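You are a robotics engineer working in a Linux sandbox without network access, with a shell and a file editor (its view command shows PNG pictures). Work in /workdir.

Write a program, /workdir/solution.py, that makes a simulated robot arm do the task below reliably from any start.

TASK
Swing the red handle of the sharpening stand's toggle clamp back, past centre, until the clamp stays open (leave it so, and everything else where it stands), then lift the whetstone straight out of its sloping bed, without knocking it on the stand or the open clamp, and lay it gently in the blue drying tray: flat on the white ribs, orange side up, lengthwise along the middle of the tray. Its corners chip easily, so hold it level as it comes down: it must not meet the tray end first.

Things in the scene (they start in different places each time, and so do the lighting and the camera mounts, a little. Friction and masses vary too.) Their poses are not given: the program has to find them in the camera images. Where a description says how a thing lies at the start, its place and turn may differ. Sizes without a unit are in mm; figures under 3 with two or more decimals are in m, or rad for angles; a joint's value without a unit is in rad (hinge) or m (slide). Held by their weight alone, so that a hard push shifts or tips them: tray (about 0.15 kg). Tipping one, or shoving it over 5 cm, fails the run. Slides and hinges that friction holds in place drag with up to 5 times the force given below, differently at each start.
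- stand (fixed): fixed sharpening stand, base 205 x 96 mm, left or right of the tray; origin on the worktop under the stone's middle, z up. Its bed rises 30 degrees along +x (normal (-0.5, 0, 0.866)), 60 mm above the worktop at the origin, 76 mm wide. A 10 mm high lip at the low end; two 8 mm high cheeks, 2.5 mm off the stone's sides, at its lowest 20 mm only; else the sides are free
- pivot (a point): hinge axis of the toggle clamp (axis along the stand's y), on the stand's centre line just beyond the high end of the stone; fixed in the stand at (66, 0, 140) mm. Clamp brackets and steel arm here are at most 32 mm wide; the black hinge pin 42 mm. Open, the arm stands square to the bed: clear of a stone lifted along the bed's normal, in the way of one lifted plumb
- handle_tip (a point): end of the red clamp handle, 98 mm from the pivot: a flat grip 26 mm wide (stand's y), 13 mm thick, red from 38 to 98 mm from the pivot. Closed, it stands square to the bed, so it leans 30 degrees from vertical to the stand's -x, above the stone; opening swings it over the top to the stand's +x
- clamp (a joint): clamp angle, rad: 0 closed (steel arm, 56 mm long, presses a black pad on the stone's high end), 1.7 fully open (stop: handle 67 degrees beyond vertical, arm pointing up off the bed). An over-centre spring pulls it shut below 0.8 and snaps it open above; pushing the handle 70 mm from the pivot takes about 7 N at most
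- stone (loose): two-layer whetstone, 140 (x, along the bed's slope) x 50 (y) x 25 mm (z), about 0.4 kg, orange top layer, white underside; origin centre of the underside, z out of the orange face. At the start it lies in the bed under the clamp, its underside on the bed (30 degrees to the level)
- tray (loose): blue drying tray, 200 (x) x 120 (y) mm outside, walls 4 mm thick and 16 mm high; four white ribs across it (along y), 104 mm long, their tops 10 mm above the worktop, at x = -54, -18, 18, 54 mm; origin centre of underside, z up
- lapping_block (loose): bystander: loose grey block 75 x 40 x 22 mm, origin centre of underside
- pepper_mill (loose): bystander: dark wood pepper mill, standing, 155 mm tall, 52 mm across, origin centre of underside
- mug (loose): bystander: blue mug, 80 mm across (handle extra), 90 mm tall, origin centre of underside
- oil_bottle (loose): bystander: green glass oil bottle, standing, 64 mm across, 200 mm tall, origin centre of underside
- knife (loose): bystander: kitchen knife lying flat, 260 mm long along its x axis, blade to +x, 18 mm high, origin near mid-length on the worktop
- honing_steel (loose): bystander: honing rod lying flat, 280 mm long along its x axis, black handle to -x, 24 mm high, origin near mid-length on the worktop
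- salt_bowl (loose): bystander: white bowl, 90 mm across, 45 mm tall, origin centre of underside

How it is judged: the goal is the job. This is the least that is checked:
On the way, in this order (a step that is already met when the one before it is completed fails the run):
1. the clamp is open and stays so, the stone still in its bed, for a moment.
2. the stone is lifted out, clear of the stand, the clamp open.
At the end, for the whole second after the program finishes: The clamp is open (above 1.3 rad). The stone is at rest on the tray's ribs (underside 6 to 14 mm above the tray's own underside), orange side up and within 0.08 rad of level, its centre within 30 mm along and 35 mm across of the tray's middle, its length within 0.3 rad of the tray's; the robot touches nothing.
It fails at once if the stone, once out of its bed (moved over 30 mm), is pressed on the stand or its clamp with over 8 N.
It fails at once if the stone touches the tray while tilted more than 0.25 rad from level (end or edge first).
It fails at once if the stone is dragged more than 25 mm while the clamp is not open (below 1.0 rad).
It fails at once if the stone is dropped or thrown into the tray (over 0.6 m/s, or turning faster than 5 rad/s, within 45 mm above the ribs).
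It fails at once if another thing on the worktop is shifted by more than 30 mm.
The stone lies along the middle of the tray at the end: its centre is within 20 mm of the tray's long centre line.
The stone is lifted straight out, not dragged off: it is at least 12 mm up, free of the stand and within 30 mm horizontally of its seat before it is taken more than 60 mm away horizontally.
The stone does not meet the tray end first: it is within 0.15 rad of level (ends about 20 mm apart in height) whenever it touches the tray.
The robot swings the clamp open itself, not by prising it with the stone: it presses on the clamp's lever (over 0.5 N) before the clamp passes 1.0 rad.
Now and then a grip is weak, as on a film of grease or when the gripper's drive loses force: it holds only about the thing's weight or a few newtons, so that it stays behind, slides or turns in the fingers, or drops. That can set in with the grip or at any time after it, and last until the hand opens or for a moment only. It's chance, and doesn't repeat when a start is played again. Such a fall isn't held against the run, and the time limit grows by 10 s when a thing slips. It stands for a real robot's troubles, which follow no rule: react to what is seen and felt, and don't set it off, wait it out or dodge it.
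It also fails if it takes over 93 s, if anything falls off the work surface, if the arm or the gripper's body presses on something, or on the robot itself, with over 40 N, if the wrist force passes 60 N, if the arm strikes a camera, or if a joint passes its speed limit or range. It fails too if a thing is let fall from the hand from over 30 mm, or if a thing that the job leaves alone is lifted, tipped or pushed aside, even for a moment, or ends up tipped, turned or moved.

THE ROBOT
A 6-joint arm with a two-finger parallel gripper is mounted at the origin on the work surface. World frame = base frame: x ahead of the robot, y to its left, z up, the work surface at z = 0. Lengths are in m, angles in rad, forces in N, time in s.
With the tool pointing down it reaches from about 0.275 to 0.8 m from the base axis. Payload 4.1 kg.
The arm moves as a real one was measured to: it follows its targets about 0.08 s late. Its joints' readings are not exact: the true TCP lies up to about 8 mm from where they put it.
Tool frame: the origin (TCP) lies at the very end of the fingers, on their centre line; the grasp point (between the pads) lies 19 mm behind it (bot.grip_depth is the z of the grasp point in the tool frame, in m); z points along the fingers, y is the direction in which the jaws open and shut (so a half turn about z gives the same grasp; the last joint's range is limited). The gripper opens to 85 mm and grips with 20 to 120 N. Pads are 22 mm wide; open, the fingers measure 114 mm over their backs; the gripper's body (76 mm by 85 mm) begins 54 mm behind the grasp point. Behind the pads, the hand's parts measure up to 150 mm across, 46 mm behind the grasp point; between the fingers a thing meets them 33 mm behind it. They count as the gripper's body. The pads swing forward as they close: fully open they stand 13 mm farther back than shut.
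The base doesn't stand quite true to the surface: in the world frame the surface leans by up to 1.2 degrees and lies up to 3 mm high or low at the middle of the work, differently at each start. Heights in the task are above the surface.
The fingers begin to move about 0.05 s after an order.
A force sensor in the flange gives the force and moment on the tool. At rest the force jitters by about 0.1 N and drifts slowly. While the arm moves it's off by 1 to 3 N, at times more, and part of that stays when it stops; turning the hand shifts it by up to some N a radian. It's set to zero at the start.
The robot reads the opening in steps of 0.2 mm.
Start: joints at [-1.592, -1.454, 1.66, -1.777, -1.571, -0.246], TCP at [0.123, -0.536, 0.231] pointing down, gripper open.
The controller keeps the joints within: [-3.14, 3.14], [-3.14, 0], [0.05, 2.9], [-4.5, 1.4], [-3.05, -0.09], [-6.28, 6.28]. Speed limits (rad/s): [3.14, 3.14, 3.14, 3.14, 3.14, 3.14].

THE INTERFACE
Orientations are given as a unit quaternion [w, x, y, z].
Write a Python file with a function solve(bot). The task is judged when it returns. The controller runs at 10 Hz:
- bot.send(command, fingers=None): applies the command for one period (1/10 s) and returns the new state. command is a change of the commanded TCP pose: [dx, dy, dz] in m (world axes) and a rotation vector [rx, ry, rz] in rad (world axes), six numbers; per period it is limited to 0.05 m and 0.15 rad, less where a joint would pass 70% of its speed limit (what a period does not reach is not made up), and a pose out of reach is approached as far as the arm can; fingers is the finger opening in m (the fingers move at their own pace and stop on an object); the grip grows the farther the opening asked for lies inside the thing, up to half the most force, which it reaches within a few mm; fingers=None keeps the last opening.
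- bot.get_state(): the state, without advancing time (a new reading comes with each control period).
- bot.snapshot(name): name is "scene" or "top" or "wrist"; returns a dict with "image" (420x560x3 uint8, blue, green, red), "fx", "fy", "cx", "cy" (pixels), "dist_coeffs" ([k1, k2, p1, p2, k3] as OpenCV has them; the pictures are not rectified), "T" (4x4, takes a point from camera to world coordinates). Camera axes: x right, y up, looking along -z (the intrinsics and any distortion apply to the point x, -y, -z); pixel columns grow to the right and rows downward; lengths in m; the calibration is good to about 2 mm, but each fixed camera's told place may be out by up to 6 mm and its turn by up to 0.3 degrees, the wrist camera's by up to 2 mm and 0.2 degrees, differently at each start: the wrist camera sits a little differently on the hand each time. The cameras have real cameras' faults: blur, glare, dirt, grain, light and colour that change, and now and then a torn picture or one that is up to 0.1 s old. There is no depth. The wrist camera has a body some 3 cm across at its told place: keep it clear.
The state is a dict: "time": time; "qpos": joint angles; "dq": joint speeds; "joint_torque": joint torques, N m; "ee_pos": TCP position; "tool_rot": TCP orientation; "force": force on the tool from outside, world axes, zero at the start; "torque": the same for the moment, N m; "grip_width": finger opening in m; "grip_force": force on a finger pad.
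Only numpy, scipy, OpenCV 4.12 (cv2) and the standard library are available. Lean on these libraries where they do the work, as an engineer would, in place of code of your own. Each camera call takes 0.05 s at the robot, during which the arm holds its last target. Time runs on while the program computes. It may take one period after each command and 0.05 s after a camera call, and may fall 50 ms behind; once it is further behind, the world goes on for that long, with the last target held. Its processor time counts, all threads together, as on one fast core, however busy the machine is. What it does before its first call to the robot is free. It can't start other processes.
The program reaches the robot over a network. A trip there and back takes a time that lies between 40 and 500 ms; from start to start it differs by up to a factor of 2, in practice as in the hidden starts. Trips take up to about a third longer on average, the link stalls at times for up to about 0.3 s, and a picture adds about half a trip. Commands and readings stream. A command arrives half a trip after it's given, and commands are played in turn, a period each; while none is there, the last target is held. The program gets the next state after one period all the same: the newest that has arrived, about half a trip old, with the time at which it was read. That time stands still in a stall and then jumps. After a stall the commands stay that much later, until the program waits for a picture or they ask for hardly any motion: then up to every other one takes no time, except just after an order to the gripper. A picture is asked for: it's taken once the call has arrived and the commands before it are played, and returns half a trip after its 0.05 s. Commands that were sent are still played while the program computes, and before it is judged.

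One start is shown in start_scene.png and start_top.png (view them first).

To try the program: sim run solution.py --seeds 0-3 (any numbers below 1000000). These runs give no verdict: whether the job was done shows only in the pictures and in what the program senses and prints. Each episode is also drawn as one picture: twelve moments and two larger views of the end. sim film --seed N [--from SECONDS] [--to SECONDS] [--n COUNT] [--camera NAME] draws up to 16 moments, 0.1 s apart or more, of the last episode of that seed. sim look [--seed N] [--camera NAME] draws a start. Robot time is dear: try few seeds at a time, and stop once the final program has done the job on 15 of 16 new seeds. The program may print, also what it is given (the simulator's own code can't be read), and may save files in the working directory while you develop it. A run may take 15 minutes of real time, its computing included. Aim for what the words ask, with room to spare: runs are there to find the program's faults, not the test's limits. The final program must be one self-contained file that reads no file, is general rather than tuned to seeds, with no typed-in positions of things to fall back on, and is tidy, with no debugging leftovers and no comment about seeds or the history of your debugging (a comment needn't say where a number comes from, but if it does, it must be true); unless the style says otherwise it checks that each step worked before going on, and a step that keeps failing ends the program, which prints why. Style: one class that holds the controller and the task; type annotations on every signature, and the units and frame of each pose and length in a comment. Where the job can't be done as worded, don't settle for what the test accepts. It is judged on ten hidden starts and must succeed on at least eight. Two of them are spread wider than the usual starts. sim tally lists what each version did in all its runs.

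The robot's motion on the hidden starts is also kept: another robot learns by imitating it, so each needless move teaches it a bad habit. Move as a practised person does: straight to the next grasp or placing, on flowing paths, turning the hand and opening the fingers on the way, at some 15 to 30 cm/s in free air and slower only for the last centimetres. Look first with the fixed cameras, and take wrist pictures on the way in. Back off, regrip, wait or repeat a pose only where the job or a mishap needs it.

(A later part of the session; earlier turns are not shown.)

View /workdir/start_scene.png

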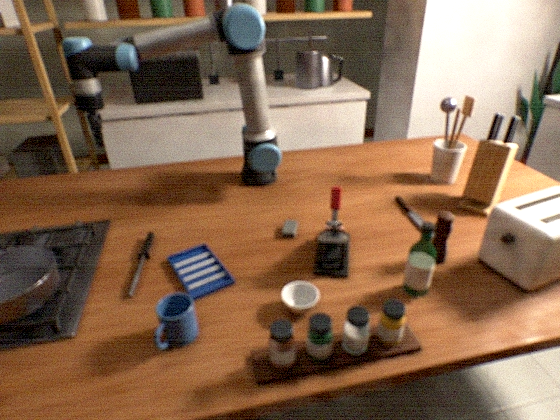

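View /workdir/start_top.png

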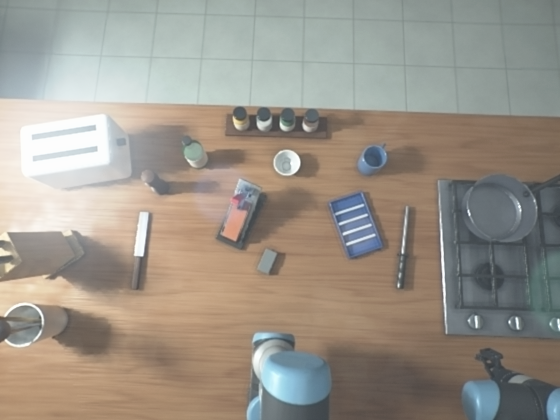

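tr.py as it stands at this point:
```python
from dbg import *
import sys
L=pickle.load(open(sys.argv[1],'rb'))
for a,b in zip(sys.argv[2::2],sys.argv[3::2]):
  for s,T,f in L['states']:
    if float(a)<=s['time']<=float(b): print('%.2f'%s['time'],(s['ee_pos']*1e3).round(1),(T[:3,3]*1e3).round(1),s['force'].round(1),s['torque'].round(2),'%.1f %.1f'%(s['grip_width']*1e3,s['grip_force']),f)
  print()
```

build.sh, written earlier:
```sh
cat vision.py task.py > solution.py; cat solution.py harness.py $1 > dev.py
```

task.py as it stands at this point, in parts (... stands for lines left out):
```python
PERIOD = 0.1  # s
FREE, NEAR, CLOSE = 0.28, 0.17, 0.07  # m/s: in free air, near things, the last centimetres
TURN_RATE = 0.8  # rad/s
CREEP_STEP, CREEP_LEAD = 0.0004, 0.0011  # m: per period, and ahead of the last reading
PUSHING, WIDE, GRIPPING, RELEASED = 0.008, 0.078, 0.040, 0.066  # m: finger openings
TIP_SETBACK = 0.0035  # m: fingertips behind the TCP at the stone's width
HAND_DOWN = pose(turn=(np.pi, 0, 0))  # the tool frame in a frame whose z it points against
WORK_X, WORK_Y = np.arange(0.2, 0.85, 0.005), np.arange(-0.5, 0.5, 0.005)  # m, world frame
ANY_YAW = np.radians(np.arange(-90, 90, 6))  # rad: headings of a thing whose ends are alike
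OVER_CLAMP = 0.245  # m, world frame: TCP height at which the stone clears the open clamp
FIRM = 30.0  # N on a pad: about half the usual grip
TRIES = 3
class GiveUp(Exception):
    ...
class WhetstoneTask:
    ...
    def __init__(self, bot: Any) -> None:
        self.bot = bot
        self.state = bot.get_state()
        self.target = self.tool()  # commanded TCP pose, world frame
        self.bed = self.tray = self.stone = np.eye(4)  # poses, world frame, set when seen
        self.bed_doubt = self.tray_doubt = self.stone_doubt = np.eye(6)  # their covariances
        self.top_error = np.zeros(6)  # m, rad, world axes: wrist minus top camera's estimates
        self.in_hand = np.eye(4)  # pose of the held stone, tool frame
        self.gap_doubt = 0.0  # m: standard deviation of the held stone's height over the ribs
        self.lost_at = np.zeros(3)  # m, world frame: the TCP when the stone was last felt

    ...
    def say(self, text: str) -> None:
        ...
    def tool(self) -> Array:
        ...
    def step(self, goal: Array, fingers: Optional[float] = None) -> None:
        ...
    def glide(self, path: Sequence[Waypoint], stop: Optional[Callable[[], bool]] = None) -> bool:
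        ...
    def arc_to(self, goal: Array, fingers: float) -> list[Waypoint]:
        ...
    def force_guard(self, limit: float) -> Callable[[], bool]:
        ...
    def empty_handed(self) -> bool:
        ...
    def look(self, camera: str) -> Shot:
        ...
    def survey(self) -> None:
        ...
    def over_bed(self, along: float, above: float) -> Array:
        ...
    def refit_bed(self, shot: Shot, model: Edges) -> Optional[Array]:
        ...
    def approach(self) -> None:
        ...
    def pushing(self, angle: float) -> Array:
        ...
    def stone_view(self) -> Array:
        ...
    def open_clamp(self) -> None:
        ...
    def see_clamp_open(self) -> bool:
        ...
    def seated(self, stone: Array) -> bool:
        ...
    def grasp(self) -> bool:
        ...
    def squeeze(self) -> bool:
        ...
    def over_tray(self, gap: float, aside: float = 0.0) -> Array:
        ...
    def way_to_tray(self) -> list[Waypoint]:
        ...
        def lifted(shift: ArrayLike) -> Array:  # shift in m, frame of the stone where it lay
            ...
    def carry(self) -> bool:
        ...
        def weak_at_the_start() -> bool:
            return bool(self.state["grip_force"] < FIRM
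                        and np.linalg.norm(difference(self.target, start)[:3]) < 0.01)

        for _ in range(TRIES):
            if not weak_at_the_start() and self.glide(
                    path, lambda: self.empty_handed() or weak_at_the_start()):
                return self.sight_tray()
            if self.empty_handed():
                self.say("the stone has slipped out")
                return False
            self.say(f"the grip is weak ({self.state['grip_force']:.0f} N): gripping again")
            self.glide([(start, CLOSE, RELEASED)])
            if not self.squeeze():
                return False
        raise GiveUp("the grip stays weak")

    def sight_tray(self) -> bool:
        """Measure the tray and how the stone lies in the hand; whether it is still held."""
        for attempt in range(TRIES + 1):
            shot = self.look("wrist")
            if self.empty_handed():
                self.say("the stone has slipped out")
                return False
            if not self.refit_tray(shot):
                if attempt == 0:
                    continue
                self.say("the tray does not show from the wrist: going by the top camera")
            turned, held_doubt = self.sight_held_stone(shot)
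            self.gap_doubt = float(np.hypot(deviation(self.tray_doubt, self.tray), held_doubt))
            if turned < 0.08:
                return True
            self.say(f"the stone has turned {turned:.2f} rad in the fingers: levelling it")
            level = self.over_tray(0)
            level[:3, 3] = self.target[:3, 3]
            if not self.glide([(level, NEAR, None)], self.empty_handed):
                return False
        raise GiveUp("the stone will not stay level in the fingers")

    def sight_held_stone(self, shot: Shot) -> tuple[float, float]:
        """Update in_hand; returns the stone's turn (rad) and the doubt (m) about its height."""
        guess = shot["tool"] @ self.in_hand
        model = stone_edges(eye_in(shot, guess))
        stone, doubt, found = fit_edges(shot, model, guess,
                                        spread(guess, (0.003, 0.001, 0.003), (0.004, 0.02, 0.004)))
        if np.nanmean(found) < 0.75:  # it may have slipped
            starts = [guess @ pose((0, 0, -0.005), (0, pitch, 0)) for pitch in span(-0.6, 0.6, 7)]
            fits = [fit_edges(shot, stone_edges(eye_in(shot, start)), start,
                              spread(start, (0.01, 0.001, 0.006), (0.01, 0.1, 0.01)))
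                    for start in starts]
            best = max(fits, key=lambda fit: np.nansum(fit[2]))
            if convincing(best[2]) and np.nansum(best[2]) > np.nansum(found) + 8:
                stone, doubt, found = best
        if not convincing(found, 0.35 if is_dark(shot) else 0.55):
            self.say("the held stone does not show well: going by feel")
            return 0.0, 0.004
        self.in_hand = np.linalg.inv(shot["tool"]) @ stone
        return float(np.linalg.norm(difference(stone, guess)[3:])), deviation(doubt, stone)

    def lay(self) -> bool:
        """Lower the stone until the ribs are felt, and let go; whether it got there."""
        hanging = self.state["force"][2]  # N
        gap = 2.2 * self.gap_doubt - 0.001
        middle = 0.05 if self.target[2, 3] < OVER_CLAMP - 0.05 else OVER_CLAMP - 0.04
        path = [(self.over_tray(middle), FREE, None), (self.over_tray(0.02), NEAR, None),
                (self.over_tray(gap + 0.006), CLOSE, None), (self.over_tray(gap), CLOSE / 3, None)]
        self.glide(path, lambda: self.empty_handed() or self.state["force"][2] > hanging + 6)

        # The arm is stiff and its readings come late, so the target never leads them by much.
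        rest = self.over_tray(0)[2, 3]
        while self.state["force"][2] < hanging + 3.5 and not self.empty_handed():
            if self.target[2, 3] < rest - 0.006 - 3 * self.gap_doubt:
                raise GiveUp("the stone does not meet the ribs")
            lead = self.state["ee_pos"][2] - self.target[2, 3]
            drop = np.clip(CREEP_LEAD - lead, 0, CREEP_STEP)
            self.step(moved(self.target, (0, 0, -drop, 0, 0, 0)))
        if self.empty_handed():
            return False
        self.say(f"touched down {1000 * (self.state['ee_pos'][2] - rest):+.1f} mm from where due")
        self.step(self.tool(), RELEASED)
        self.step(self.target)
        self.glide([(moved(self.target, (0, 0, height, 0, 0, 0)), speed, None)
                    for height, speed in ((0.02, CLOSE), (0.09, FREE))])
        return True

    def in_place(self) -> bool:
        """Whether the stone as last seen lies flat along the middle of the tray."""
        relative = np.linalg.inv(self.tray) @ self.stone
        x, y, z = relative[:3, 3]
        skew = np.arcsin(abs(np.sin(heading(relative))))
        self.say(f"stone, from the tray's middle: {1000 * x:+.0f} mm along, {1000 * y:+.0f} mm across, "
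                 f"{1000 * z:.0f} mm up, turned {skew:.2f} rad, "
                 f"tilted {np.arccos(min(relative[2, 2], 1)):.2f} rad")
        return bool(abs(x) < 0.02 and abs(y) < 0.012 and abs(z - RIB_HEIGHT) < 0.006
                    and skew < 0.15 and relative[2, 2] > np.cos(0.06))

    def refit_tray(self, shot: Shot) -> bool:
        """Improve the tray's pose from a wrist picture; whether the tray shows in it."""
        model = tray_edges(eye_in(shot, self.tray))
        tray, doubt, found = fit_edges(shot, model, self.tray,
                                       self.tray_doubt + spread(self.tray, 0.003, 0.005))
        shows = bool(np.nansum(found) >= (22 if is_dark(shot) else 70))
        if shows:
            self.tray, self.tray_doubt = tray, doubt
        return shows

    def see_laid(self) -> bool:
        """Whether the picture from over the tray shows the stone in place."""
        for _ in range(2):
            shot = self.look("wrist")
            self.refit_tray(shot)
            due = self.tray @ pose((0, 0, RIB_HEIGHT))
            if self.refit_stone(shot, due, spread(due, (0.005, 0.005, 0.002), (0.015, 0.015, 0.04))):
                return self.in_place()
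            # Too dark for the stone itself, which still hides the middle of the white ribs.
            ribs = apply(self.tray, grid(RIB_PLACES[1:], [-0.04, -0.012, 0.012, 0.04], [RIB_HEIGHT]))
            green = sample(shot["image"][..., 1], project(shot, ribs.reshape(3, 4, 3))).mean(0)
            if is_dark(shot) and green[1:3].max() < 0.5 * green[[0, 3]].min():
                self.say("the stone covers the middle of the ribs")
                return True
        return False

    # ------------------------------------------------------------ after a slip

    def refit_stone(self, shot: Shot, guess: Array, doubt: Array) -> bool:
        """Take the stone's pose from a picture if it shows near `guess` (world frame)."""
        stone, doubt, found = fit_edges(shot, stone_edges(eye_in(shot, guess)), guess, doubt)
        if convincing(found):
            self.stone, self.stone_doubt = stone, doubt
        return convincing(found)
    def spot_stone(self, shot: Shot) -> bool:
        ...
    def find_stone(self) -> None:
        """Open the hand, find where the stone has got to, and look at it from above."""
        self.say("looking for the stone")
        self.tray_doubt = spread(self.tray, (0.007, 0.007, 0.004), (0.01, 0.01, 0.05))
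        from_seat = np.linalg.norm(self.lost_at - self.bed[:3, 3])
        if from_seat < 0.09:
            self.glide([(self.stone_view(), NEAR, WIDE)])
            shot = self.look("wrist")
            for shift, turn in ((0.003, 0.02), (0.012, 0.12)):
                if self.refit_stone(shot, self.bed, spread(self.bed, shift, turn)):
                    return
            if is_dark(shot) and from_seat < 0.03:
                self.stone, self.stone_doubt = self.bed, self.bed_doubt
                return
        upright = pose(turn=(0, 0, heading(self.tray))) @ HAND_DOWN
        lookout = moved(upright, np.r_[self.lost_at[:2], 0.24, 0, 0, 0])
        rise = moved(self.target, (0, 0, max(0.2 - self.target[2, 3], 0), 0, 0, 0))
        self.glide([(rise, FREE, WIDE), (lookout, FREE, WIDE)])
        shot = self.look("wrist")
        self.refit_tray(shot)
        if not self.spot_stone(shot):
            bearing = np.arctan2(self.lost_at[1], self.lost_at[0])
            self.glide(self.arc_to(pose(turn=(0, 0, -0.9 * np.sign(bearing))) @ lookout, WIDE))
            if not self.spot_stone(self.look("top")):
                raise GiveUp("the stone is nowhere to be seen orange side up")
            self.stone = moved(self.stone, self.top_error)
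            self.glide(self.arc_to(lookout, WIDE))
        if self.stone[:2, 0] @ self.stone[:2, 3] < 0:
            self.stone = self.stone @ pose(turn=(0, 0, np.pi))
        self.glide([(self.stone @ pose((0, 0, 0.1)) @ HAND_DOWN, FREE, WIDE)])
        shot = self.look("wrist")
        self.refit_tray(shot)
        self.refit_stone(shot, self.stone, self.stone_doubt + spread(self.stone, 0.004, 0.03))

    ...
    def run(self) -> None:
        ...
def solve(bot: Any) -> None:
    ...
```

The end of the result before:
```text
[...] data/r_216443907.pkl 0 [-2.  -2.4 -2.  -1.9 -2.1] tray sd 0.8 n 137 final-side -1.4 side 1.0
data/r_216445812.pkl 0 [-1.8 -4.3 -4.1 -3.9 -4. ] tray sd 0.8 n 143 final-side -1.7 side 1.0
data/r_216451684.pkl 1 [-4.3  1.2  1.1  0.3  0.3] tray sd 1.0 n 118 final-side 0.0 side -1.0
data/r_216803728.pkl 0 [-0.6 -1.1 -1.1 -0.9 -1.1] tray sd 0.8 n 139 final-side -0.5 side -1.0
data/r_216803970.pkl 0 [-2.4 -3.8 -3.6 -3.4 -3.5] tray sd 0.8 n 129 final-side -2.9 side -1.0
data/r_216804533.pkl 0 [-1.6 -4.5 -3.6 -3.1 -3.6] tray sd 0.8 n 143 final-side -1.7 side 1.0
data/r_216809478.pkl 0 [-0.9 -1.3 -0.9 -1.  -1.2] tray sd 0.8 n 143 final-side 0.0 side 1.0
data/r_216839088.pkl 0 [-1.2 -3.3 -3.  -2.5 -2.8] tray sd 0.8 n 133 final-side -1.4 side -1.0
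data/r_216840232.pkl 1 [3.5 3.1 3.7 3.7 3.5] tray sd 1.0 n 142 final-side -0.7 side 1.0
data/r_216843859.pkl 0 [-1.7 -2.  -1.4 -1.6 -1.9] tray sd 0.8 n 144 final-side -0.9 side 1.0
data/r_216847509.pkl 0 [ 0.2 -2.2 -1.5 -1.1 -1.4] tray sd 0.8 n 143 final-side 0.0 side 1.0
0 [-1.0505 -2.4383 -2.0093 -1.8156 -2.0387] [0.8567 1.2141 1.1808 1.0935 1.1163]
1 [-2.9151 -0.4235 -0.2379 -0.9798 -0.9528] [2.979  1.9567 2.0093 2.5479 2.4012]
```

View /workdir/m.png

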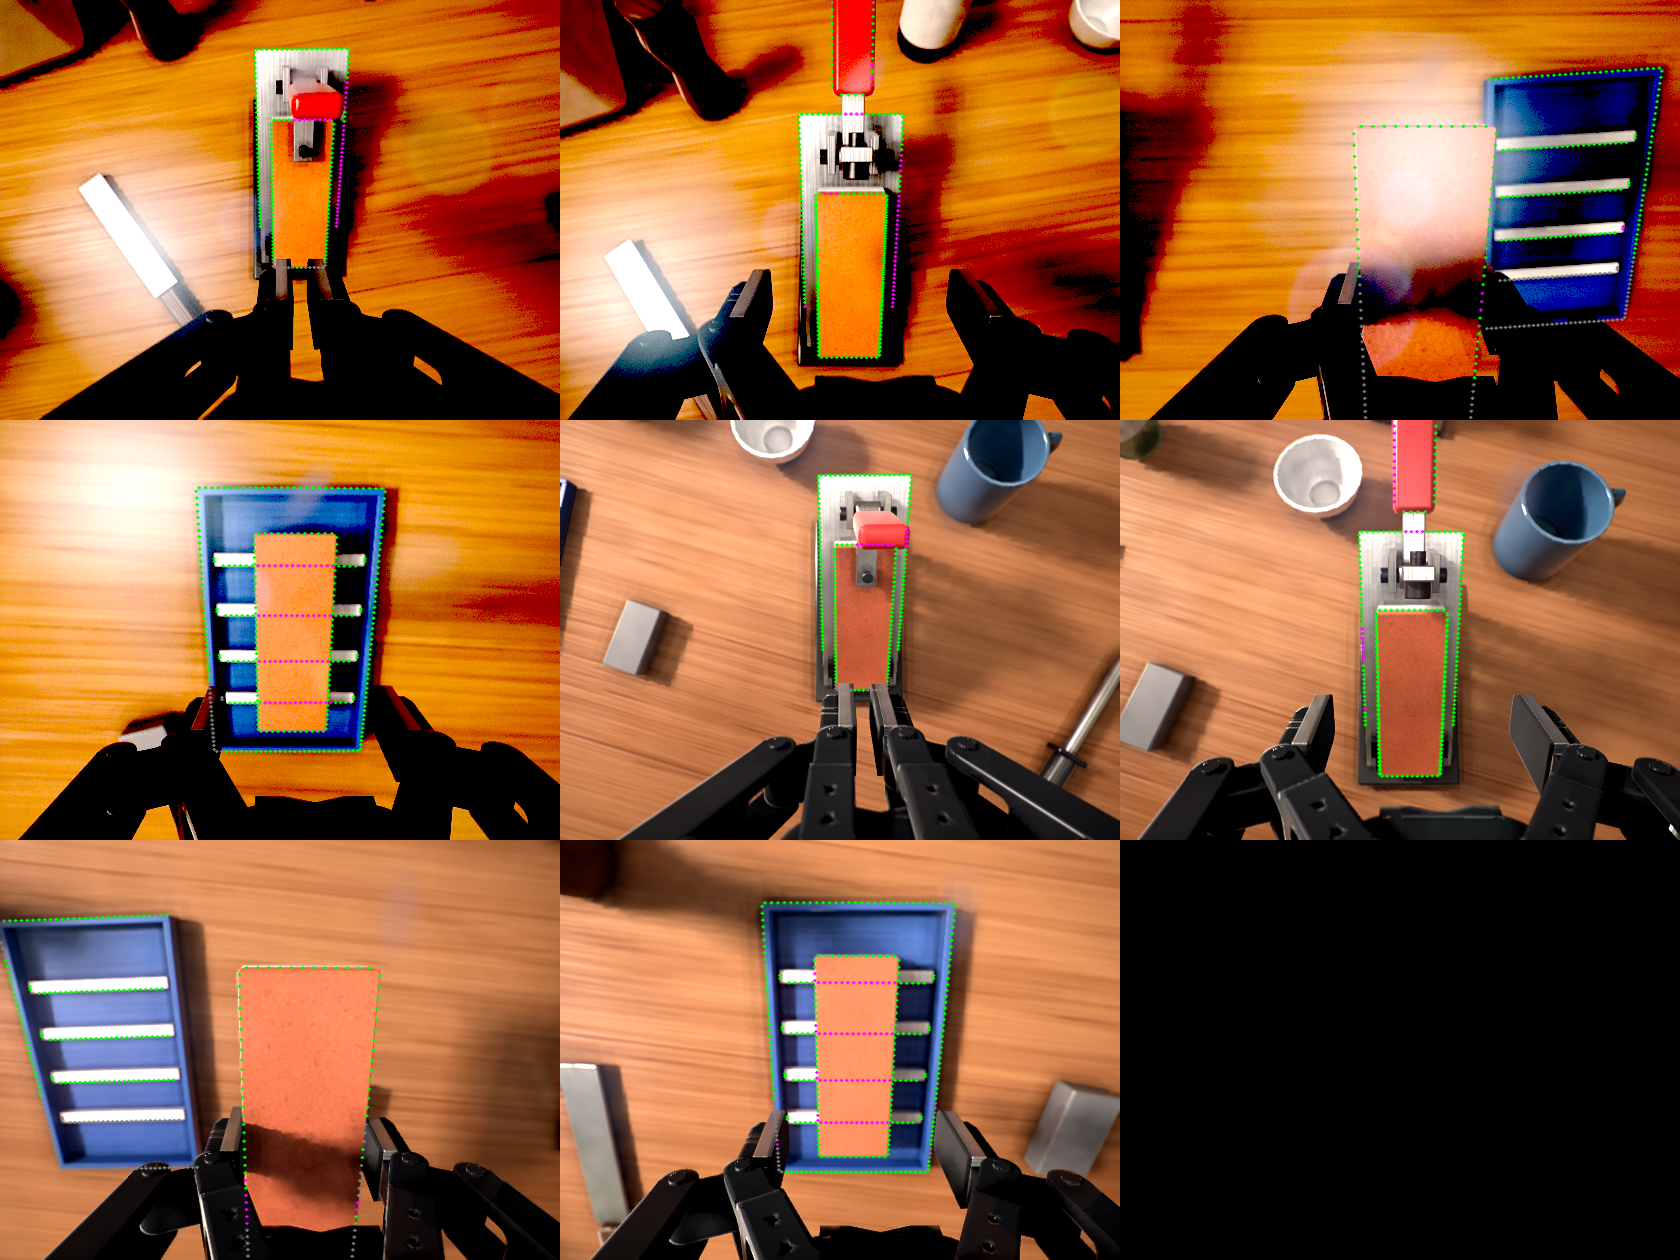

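```bash
cd /workdir; python3 tr.py data/r_216840232.pkl 11.5 15.2 | cut -c1-130; cat > gf.py <<'E'
import pickle,sys,numpy as np
for n in sys.argv[1:]:
    L=pickle.load(open(n,'rb'));o=[]
    for s,T,f in L['states']:
        if s['grip_force']>8 and s['grip_width']>.04 and (not o or abs(o[-1][1]-s['grip_force'])>1.5): o.append((s['time'],s['grip_force']))
    print(n,' '.join('%.1f:%.0f'%k for k in o),'| pics',[round(s['state']['time'],1) for s in L['snaps']][3:])
E
python3 gf.py data/r_21[6-9]*
```

```text
11.57 [473.2 298.3  58.2] [473.2 298.3  58.2] [ 0.  -0.1  0.1] [0.08 0.81 0.01] 61.7 0.0 0.04
11.67 [473.2 298.3  58.3] [473.2 298.3  58.2] [-28.9  -2.8  30.8] [-1.15  3.26 -0.92] 49.1 46.9 0.04
11.73 [473.3 298.5  58.6] [472.9 298.3  58.7] [-4.8  1.3  7.1] [ 0.09  1.13 -0.04] 48.8 62.3 None
11.73 [473.3 298.5  58.6] [471.9 298.5  60.8] [-4.8  1.3  7.1] [ 0.09  1.13 -0.04] 48.8 62.3 None
11.97 [473.3 298.5  58.6] [469.5 298.9  65.6] [-4.7  0.9  6.8] [ 0.09  1.12 -0.04] 48.8 62.3 None
12.07 [473.3 298.5  58.6] [465.  299.6  73.8] [-4.5  1.2  6.5] [ 0.09  1.12 -0.04] 48.8 62.3 None
12.12 [473.3 298.5  58.6] [458.4 299.5  84.6] [-3.7  1.1  5.7] [0.14 1.01 0.01] 48.8 62.3 None
12.24 [472.9 298.3  58.7] [450.2 295.1  95.6] [ 2.5 -0.7 -2.8] [0.1 0.6 0. ] 48.8 62.3 None
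12.37 [471.5 298.4  61.1] [441.3 282.6 104. ] [ 2.2 -1.3 -3.8] [ 0.09  0.81 -0.01] 48.8 62.3 None
12.45 [469.4 298.7  65. ] [432.7 262.1 109. ] [ 1.8 -0.2 -4.5] [ 0.11  0.96 -0.  ] 48.8 62.3 None
12.54 [465.4 299.3  71.8] [426.6 237.  111.7] [ 1.1 -0.3 -4.9] [0.19 1.27 0.03] 48.8 62.4 None
12.66 [458.1 298.8  83.8] [426.3 211.2 113.3] [ 0.3  0.5 -3.3] [0.27 1.22 0.07] 48.8 62.4 None
12.77 [449.5 293.3  95.5] [432.8 185.8 114. ] [ 0.4  0.4 -4.2] [0.33 1.21 0.12] 48.8 62.4 None
12.87 [440.9 280.3 103.7] [443.9 160.7 114.2] [ 0.2  1.9 -2.7] [0.34 1.23 0.12] 48.8 62.4 None
12.93 [435.8 269.2 107. ] [456.4 135.6 114.3] [ 0.5  1.7 -1.7] [0.34 1.34 0.12] 48.8 62.4 None
13.07 [427.3 235.4 111.2] [468.9 110.6 114.4] [-1.3  0.8 -4.2] [0.19 1.41 0.01] 48.8 62.4 None
13.15 [426.9 214.1 112.5] [481.4  85.5 114.5] [-1.6  0.2 -3.6] [0.17 1.46 0.  ] 48.8 62.4 None
13.25 [432.5 188.8 113.2] [493.9  60.5 114.5] [-2.4  0.2 -2.1] [0.13 1.3  0.  ] 48.8 62.4 None
13.34 [441.9 165.8 113.6] [505.3  37.6 114.6] [-0.8 -1.  -2.8] [ 0.09  1.07 -0.01] 48.8 62.4 None
13.43 [453.  142.8 113.7] [513.6  21.1 114.6] [ 1.2 -0.8 -4.5] [0.08 0.87 0.01] 48.8 62.4 None
13.53 [464.5 119.8 113.9] [517.8  12.8 114.7] [ 0.1 -0.8 -4.2] [0.05 0.73 0.  ] 48.8 62.4 None
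13.65 [480.2  88.5 114.1] [518.8  10.8 114.7] [-0.1  0.7 -2.3] [0.02 0.54 0.  ] 48.8 62.3 None
14.48 [518.6  10.8 114.4] [518.8   8.7 113.6] [ 0.1  0.2 -3.7] [-0.01  0.02 -0.  ] 48.8 62.4 None
14.60 [518.6  10.8 114.4] [518.6   0.2 109.6] [-0.1  0.2 -3.7] [-0.01  0.04  0.01] 49.1 49.2 None
14.68 [518.6  10.8 114.4] [518.4 -16.6 101.5] [-0.1  0.3 -3.2] [-0.02  0.01 -0.  ] 49.3 31.2 None
14.78 [518.6  10.3 114.1] [518.1 -39.7  90.3] [ 0.1  0.5 -3. ] [0.03 0.02 0.  ] 48.4 69.7 None
14.89 [518.6   8.6 113.3] [517.8 -64.2  78. ] [-0.1  1.2 -2.8] [ 0.24  0.04 -0.  ] 48.4 69.7 None
14.96 [518.6   5.1 111.7] [517.5 -85.3  65.1] [ 0.3  0.2 -3.5] [0.08 0.02 0.  ] 48.4 69.7 None
15.10 [518.5 -13.6 102.7] [517.3 -99.4  51.3] [ 0.4  2.5 -3.5] [0.24 0.03 0.01] 48.4 69.8 None
15.19 [518.3 -33.2  93.2] [ 517.1 -105.7   37.7] [ 1.1  0.3 -2.3] [0.07 0.02 0.01] 48.4 69.8 None

data/r_216295297.pkl 11.6:29 11.6:63 | pics [9.4, 14.3, 14.9, 15.6, 16.3]
data/r_216295657.pkl 9.2:54 9.4:58 9.8:62 15.1:64 | pics [7.2, 11.6, 16.6]
data/r_216303499.pkl 10.1:65 10.6:64 | pics [7.9, 12.8, 19.4]
data/r_216319428.pkl 11.1:61 11.3:19 11.4:16 11.7:14 11.8:10 15.6:63 15.9:61 21.7:63 22.0:65 | pics [8.9, 13.5, 18.1, 23.5]
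data/r_216412349.pkl 9.3:61 15.2:63 | pics [7.2, 11.6, 16.9]
data/r_216412737.pkl 8.7:59 9.1:61 14.1:63 | pics [6.7, 11.2, 15.9]
data/r_216415467.pkl 8.8:63 | pics [6.7, 11.3, 16.6]
data/r_216421907.pkl 11.5:29 11.6:63 20.0:64 | pics [9.4, 14.3, 21.8]
data/r_216438663.pkl 11.8:66 | pics [9.6, 14.7, 19.3]
data/r_216443907.pkl 11.9:60 12.5:63 18.8:64 19.0:37 | pics [9.7, 14.6, 20.4]
data/r_216445812.pkl 11.7:63 12.2:61 13.0:63 13.1:66 19.6:68 19.9:40 | pics [9.5, 14.3, 21.2]
data/r_216451684.pkl 10.2:60 10.8:62 | pics [8.0, 12.9, 18.3]
data/r_216803728.pkl 10.3:59 10.9:62 16.9:64 17.0:39 | pics [8.1, 12.9, 18.3]
data/r_216803970.pkl 10.3:64 | pics [8.1, 13.1, 19.3]
data/r_216804533.pkl 12.2:45 12.2:61 12.7:62 20.1:64 20.4:38 | pics [9.9, 14.8, 21.8]
data/r_216809478.pkl 12.0:62 18.5:63 | pics [9.8, 14.9, 19.9]
data/r_216839088.pkl 10.0:61 10.5:63 16.3:64 | pics [7.8, 12.4, 17.9]
data/r_216840232.pkl 11.7:47 11.7:62 14.6:49 14.7:31 14.8:70 | pics [9.6, 14.3, 17.8]
data/r_216843859.pkl 12.1:62 18.9:63 | pics [9.8, 14.8, 20.7]
data/r_216847509.pkl 10.9:57 11.5:63 17.2:64 | pics [8.8, 13.6, 18.8]
```

```bash
cd /workdir; python3 - <<'E'
s=open('task.py').read()
def rep(a,b):
    global s
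    assert a in s,a
    s=s.replace(a,b)
a=s.index("    def sight_tray");b=s.index("    def in_place")
s=s[:a]+'''    def sight_tray(self) -> bool:
        """Measure the tray and the held stone in one picture; whether the stone is still held."""
        for _ in range(2):
            shot = self.look("wrist")
            if self.empty_handed() or self.refit_tray(shot):
                break
        else:
            self.say("the tray does not show from the wrist: going by the top camera")
        return self.level_stone(shot)

    def level_stone(self, shot: Shot) -> bool:
        """See how the stone lies in the hand and level it if need be; whether it is still held."""
        for _ in range(TRIES):
            if self.empty_handed():
                return False
            turned = self.refit_held_stone(shot)
            if turned < 0.06:
                return True
            self.say(f"the stone has turned {turned:.2f} rad in the fingers: levelling it")
            level = self.over_tray(0)
            level[:3, 3] = self.target[:3, 3]
            self.glide([(level, NEAR, None)], self.empty_handed)
            shot = self.look("wrist")
        raise GiveUp("the stone will not stay level in the fingers")

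    def refit_held_stone(self, shot: Shot) -> float:
        """Update the stone's pose in the hand from a wrist picture; returns its turn (rad)."""
        guess = shot["tool"] @ self.in_hand
        model = stone_edges(eye_in(shot, guess))
        model = tuple(column[model[0][:, 0] > 0.012] for column in model)  # ahead of the pads
        stone, doubt, found = fit_edges(shot, model, guess,
                                        spread(guess, (0.003, 0.002, 0.0025), (0.004, 0.015, 0.004)))
        if np.nanmean(found) < 0.85:  # it may have slipped
            starts = [guess @ pose((0, 0, -0.005), (0, pitch, 0)) for pitch in span(-0.6, 0.6, 7)]
            fits = [fit_edges(shot, stone_edges(eye_in(shot, start)), start,
                              spread(start, (0.01, 0.001, 0.006), (0.01, 0.1, 0.01)))
                    for start in starts]
            best = max(fits, key=lambda fit: np.nansum(fit[2]))
            as_before = fit_edges(shot, stone_edges(eye_in(shot, stone)), stone, doubt)
            if convincing(best[2]) and np.nansum(best[2]) > np.nansum(as_before[2]) + 6:
                stone, doubt, found = best
        if not convincing(found, 0.4):
            self.say("the held stone does not show well: going by feel")
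            self.held_doubt = 0.005
            return 0.0
        self.in_hand, self.held_doubt = np.linalg.inv(shot["tool"]) @ stone, deviation(doubt, stone)
        return float(np.linalg.norm(difference(stone, guess)[3:]))

    def gap_doubt(self) -> float:
        """Standard deviation (m) of the held stone's height over the ribs."""
        return float(np.hypot(deviation(self.tray_doubt, self.tray), self.held_doubt))

    def height_over_ribs(self) -> float:
        """How far (m) the commanded TCP is above where the stone is due to meet the ribs."""
        return float(self.target[2, 3] - self.over_tray(0)[2, 3])

    def lower(self, hanging: float) -> bool:
        """Bring the stone to just over the ribs; whether it is still held.

        `hanging` is the upward force (N) read while the stone hangs free.
        """
        def met() -> bool:
            return bool(self.state["force"][2] > hanging + 6)

        def slipped() -> bool:
            return bool(abs(self.state["grip_force"] - grip) > 4)

        for _ in range(TRIES):
            grip, now = self.state["grip_force"], self.height_over_ribs()
            gap = 2 * self.gap_doubt() - 0.0015
            stages = ((now - 0.04 if now > 0.18 else 0.05, FREE), (gap + 0.02, NEAR),
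                      (gap + 0.006, CLOSE), (gap, CLOSE / 3))
            path = [(self.over_tray(height), speed, None) for height, speed in stages
                    if height < now] or [(self.over_tray(now), CLOSE, None)]
            if self.glide(path, lambda: met() or slipped()) or met():
                break
            if self.height_over_ribs() > 0.04 and not self.empty_handed():
                self.glide([way for way in path[:1] if now > 0.18]
                           + [(self.over_tray(0.04), NEAR, None)], self.empty_handed)
            if self.empty_handed():
                break
            self.say("the grip has changed: looking at the stone again")
            if not self.level_stone(self.look("wrist")):
                break
        return not self.empty_handed()

    def lay(self) -> bool:
        """Lower the stone until the ribs are felt, and let go; whether it got there."""
        hanging = self.state["force"][2]
        if not self.lower(hanging):
            return False
        # The arm is stiff and its readings come late, so the target never leads them by much.
        while self.state["force"][2] < hanging + 3.5 and not self.empty_handed():
            if self.height_over_ribs() < -0.008 - 3 * self.gap_doubt():
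                raise GiveUp("the stone does not meet the ribs")
            lead = self.state["ee_pos"][2] - self.target[2, 3]
            drop = np.clip(CREEP_LEAD - lead, 0, CREEP_STEP)
            self.step(moved(self.target, (0, 0, -drop, 0, 0, 0)))
        if self.empty_handed():
            return False
        self.step(self.tool(), RELEASED)
        self.say(f"touched down {1000 * self.height_over_ribs():+.1f} mm from where due")
        self.step(self.target)
        self.glide([(moved(self.target, (0, 0, height, 0, 0, 0)), speed, None)
                    for height, speed in ((0.02, CLOSE), (0.09, FREE))])
        return True

'''+s[b:]
rep("self.gap_doubt = 0.0  # m: standard deviation of the held stone's height over the ribs","self.held_doubt = 0.0  # m: standard deviation of that pose along the stone's z")
rep('''                self.say("the stone has slipped out")
''','')
rep('self.say("looking for the stone")','self.say("the stone is not where it should be: looking for it")')
open('task.py','w').write(s)
E
cat > x_slip.py <<'E'
class Task(WhetstoneTask):
    n=0;left=0;used=False
    def survey(s):
        super().survey();s.mode=MODES[min(MODES,key=lambda k:np.hypot(k[0]-s.bed[0,3],k[1]-s.bed[1,3]))];print('MODE',s.mode)
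    def grasp(s):
        if s.mode[0]=='turn' and not s.used:
            s.used=True;st=s.stone;s.stone=st@pose((0,0,.006),(0,s.mode[1],0));r=super().grasp();s.stone=st
            s.in_hand=np.linalg.inv(pose((0,0,.0105))@HAND_DOWN);w=s.way_to_tray
            def way():
                p=w();d=np.linalg.inv(st@np.linalg.inv(s.in_hand))@s.target;return [(q@d,a,b) for q,a,b in p[:3]]+p[3:]
            s.way_to_tray=way;return r
        return super().grasp()
    def hook(s,r,f):
        if s.left>0:
            s.left-=1;return s.order if s.left else .04
        if s.used or s.state['grip_force']<50 or s.mode[0]=='turn': return f
        d=np.linalg.norm((s.target-s.bed)[:2,3]);m,v=s.mode[:2]
        if (m=='dist' and d>v) or (m=='down' and d>.2 and s.height_over_ribs()<v) :
            s.used=True;s.left=s.mode[2];s.order=s.mode[3];return s.order
        return f
E
cat > modes.py <<'E'
MODES={(.445,.245):('dist',.16,3,.053),(.54,-.315):('down',.07,3,.053),(.41,.31):('turn',.3),(.49,-.145):('dist',.035,3,.053),(.485,-.235):('dist',.17,3,.053),(.56,-.195):('turn',-.25),(.54,.21):('down',.098,3,.053)}
E
cat modes.py x_slip.py > x.py; sh build.sh x.py; sim run dev.py --seeds 11,35,100,101,22,103,104 | tee out.txt
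```

```text
seed 11: ran (30.27 s, 0.64 s of it while the program computed)
  peaks (forces smoothed over 0.04 s; joint_speed as a share of its limit): {'wrist_N': 16.45, 'joint_speed': 0.33}
  printed:
      1.1 s  stand at [0.445 0.245] (match 0.90), tray at [ 0.445 -0.125] (match 0.96)
    MODE ('dist', 0.16, 3, 0.053)
      9.9 s  the clamp is open
     14.7 s  the stone is not where it should be: looking for it
     18.3 s  stone, from the tray's middle: -27 mm along, +160 mm across, -3 mm up, turned 0.22 rad, tilted 0.01 rad
     26.9 s  touched down -3.8 mm from where due
     28.7 s  stone, from the tray's middle: +3 mm along, -1 mm across, 9 mm up, turned 0.00 rad, tilted 0.00 rad
     28.7 s  done
    data/r_217008399.pkl
seed 35: stopped at 14.72 s: the force at the wrist passed 60 N (14.72 s, 0.53 s of it while the program computed)
  peaks (forces smoothed over 0.04 s; joint_speed as a share of its limit): {'wrist_N': 60.74, 'joint_speed': 0.28}
  printed:
      0.9 s  stand at [ 0.54  -0.315] (match 0.88), tray at [0.565 0.125] (match 0.96)
    MODE ('down', 0.07, 3, 0.053)
      8.1 s  the clamp is open
     14.3 s  the grip has changed: looking at the stone again
    data/r_216989289.pkl
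seed 100: ran (25.78 s, 0.62 s of it while the program computed)
  peaks (forces smoothed over 0.04 s; joint_speed as a share of its limit): {'wrist_N': 17.68, 'joint_speed': 0.48}
  printed:
      0.9 s  stand at [0.41 0.31] (match 0.86), tray at [ 0.43  -0.095] (match 0.96)
    MODE ('turn', 0.3)
      9.9 s  the clamp is open
     12.9 s  the stone is not where it should be: looking for it
     22.5 s  touched down -1.1 mm from where due
     24.2 s  stone, from the tray's middle: +1 mm along, -1 mm across, 10 mm up, turned 0.01 rad, tilted 0.00 rad
     24.2 s  done
    data/r_217015531.pkl
seed 101: ran (18.65 s, 0.92 s of it while the program computed)
  peaks (forces smoothed over 0.04 s; joint_speed as a share of its limit): {'wrist_N': 17.55, 'joint_speed': 0.35}
  printed:
      1.1 s  stand at [ 0.49  -0.145] (match 0.92), tray at [0.54  0.215] (match 0.95)
    MODE ('dist', 0.035, 3, 0.053)
      8.1 s  the clamp is open
     12.0 s  the stone is not where it should be: looking for it
     17.0 s  STOPPED the stone is nowhere to be seen orange side up
    data/r_216988997.pkl
seed 22: ran (26.31 s, 0.94 s of it while the program computed)
  peaks (forces smoothed over 0.04 s; joint_speed as a share of its limit): {'wrist_N': 13.19, 'joint_speed': 0.32}
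  printed:
      0.7 s  stand at [ 0.485 -0.235] (match 0.89), tray at [0.475 0.11 ] (match 0.85)
    MODE ('dist', 0.17, 3, 0.053)
      7.2 s  the clamp is open
     11.7 s  the stone is not where it should be: looking for it
     15.2 s  stone, from the tray's middle: +56 mm along, -167 mm across, -3 mm up, turned 1.01 rad, tilted 0.01 rad
     23.3 s  touched down -1.6 mm from where due
     24.8 s  stone, from the tray's middle: -2 mm along, -0 mm across, 9 mm up, turned 0.00 rad, tilted 0.01 rad
     24.8 s  done
    data/r_217037358.pkl
seed 103: ran (21.48 s, 0.7 s of it while the program computed)
  peaks (forces smoothed over 0.04 s; joint_speed as a share of its limit): {'wrist_N': 13.04, 'joint_speed': 0.31}
  printed:
      0.8 s  stand at [ 0.56  -0.195] (match 0.91), tray at [0.52  0.215] (match 0.95)
    MODE ('turn', -0.25)
      7.7 s  the clamp is open
     12.6 s  the stone has turned 0.23 rad in the fingers: levelling it
     18.1 s  touched down -5.6 mm from where due
     19.9 s  stone, from the tray's middle: -3 mm along, -0 mm across, 11 mm up, turned 0.00 rad, tilted 0.01 rad
     19.9 s  done
    data/r_217023812.pkl
seed 104: ran (23.27 s, 0.86 s of it while the program computed)
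  peaks (forces smoothed over 0.04 s; joint_speed as a share of its limit): {'wrist_N': 12.34, 'joint_speed': 0.34}
  printed:
      1.2 s  stand at [0.54 0.21] (match 0.91), tray at [ 0.5   -0.185] (match 0.94)
    MODE ('down', 0.098, 3, 0.053)
      9.8 s  the clamp is open
     15.7 s  the grip has changed: looking at the stone again
     16.4 s  the stone is not where it should be: looking for it
     21.6 s  STOPPED the stone is nowhere to be seen orange side up
    data/r_217044337.pkl
seed 11 drawn, picture: /workdir/pics/film_40_11.png
seed 22 drawn, picture: /workdir/pics/film_40_22.png
seed 35 drawn, picture: /workdir/pics/film_40_35.png
seed 100 drawn, picture: /workdir/pics/film_40_100.png
seed 101 drawn, picture: /workdir/pics/film_40_101.png
seed 103 drawn, picture: /workdir/pics/film_40_103.png
seed 104 drawn, picture: /workdir/pics/film_40_104.png
7 run
```

```bash
cd /workdir; python3 tr.py data/r_216989289.pkl 13.4 15; python3 tr.py data/r_217015531.pkl 11.8 13.3;  python3 -c "
import pickle,cv2,numpy as np
o=[]
for n,k in(('216988997',4),('217044337',4),('217023812',3),('216989289',1)):
    L=pickle.load(open(f'data/r_{n}.pkl','rb'));o+=[s['image'] for s in L['snaps'][-k:]]
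cv2.imwrite('m.png',np.vstack([np.hstack(o[i:i+4]) for i in(0,4,8)]))"; sim film --seed 35 --from 13.6 --to 14.7 --n 12 --camera wrist
```

View /workdir/m.png

```text
13.48 [601.4  -9.4 114. ] [592.   17.3 104.1] [ 1.4  0.9 -4.3] [ 0.03 -0.02  0.03] 48.8 62.7 None
13.60 [601.4  -9.3 114. ] [583.8  40.   95.4] [ 1.4  1.1 -4.8] [-0.05 -0.04  0.01] 48.8 62.7 None
13.68 [601.   -8.2 113.5] [574.8  64.8  85.8] [ 1.7  0.8 -4.2] [-0.1  -0.05  0.03] 48.8 62.7 None
13.80 [598.4  -1.1 110.8] [566.5  87.9  75.8] [ 1.1  1.3 -4.6] [ 0.04 -0.01  0.03] 48.8 62.7 None
13.90 [594.4  10.3 106.4] [559.9 105.9  64.2] [ 1.6  1.1 -4.5] [-0.19 -0.1   0.02] 48.8 62.7 0.053
13.95 [591.2  19.3 102.9] [556.2 116.   51.2] [ 2.4  0.2 -4.8] [-0.16 -0.1   0.03] 48.8 62.7 0.053
14.05 [583.2  41.7  94.3] [554.8 119.5  38.8] [ 1.7  0.8 -3.8] [-0.03 -0.06  0.02] 48.8 62.7 0.053
14.17 [573.   69.9  83.1] [554.6 120.   29.2] [ 1.2  1.1 -5.8] [ 0.07 -0.03  0.03] 48.8 62.7 0.04
14.27 [566.   88.7  74.6] [554.5 120.1  23.1] [ 1.5  1.4 -0.2] [-0.03 -0.08  0.03] 51.3 0.0 None

11.89 [412.3 312.2  62.6] [412.2 312.   62.5] [1.4 2.1 2.1] [0.21 0.22 0.03] 52.2 0.0 0.04
11.99 [412.3 312.3  62.9] [412.2 312.   62.5] [-3.3  2.5  9.2] [ 0.11  1.08 -0.09] 48.6 60.6 0.04
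12.07 [412.3 312.3  62.9] [412.  312.1  63. ] [-3.1  2.6  9.1] [ 0.11  1.06 -0.1 ] 48.6 60.6 None
12.20 [412.4 312.3  62.9] [411.  312.5  65.1] [2.1 2.1 0.1] [0.25 0.17 0.06] 48.8 52.1 None
12.29 [412.4 312.2  62.7] [408.8 313.4  69.9] [1.  2.9 3.5] [0.34 0.24 0.08] 49.3 31.9 None
12.40 [412.4 312.2  62.8] [404.6 315.1  78.1] [1.9 2.5 2.4] [0.37 0.06 0.08] 49.3 31.3 None
12.50 [412.1 312.1  63. ] [398.2 316.4  89. ] [ 3.   1.2 -1.2] [0.12 0.06 0.04] 49.3 30.8 None
12.59 [411.3 312.3  64.3] [389.4 313.8 100.1] [ 2.3  2.  -1.9] [0.21 0.2  0.04] 49.3 29.0 None
12.68 [409.6 313.   67.7] [378.2 303.4 108.7] [ 2.7  2.1 -2.1] [0.21 0.2  0.03] 49.3 24.3 None
12.78 [406.3 314.3  74.4] [365.7 285.1 113.9] [ 2.6  0.6 -2.8] [0.15 0.16 0.03] 48.2 24.5 None
12.88 [400.9 315.8  84.1] [354.5 262.1 116.8] [ 1.8  2.1 -0.9] [0.19 0.28 0.02] 40.0 0.0 None
12.97 [394.7 315.2  93.3] [355.3 262.9 117.7] [2.2 0.7 0.4] [0.15 0.29 0.01] 40.0 0.0 0.078
13.05 [386.8 310.8 101.9] [358.2 266.1 121.4] [1.2 1.4 1.3] [0.22 0.29 0.02] 40.0 0.0 0.078
13.19 [370.4 291.4 112.2] [364.2 272.3 128.7] [0.7 3.3 0.2] [0.27 0.36 0.03] 40.0 0.0 0.078
13.29 [358.9 270.7 115.9] [372.5 280.9 138.7] [ 0.1 -2.   0.4] [-0.31  0.48 -0.13] 40.0 0.0 0.078

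picture: /workdir/pics/part_12_35.png
```

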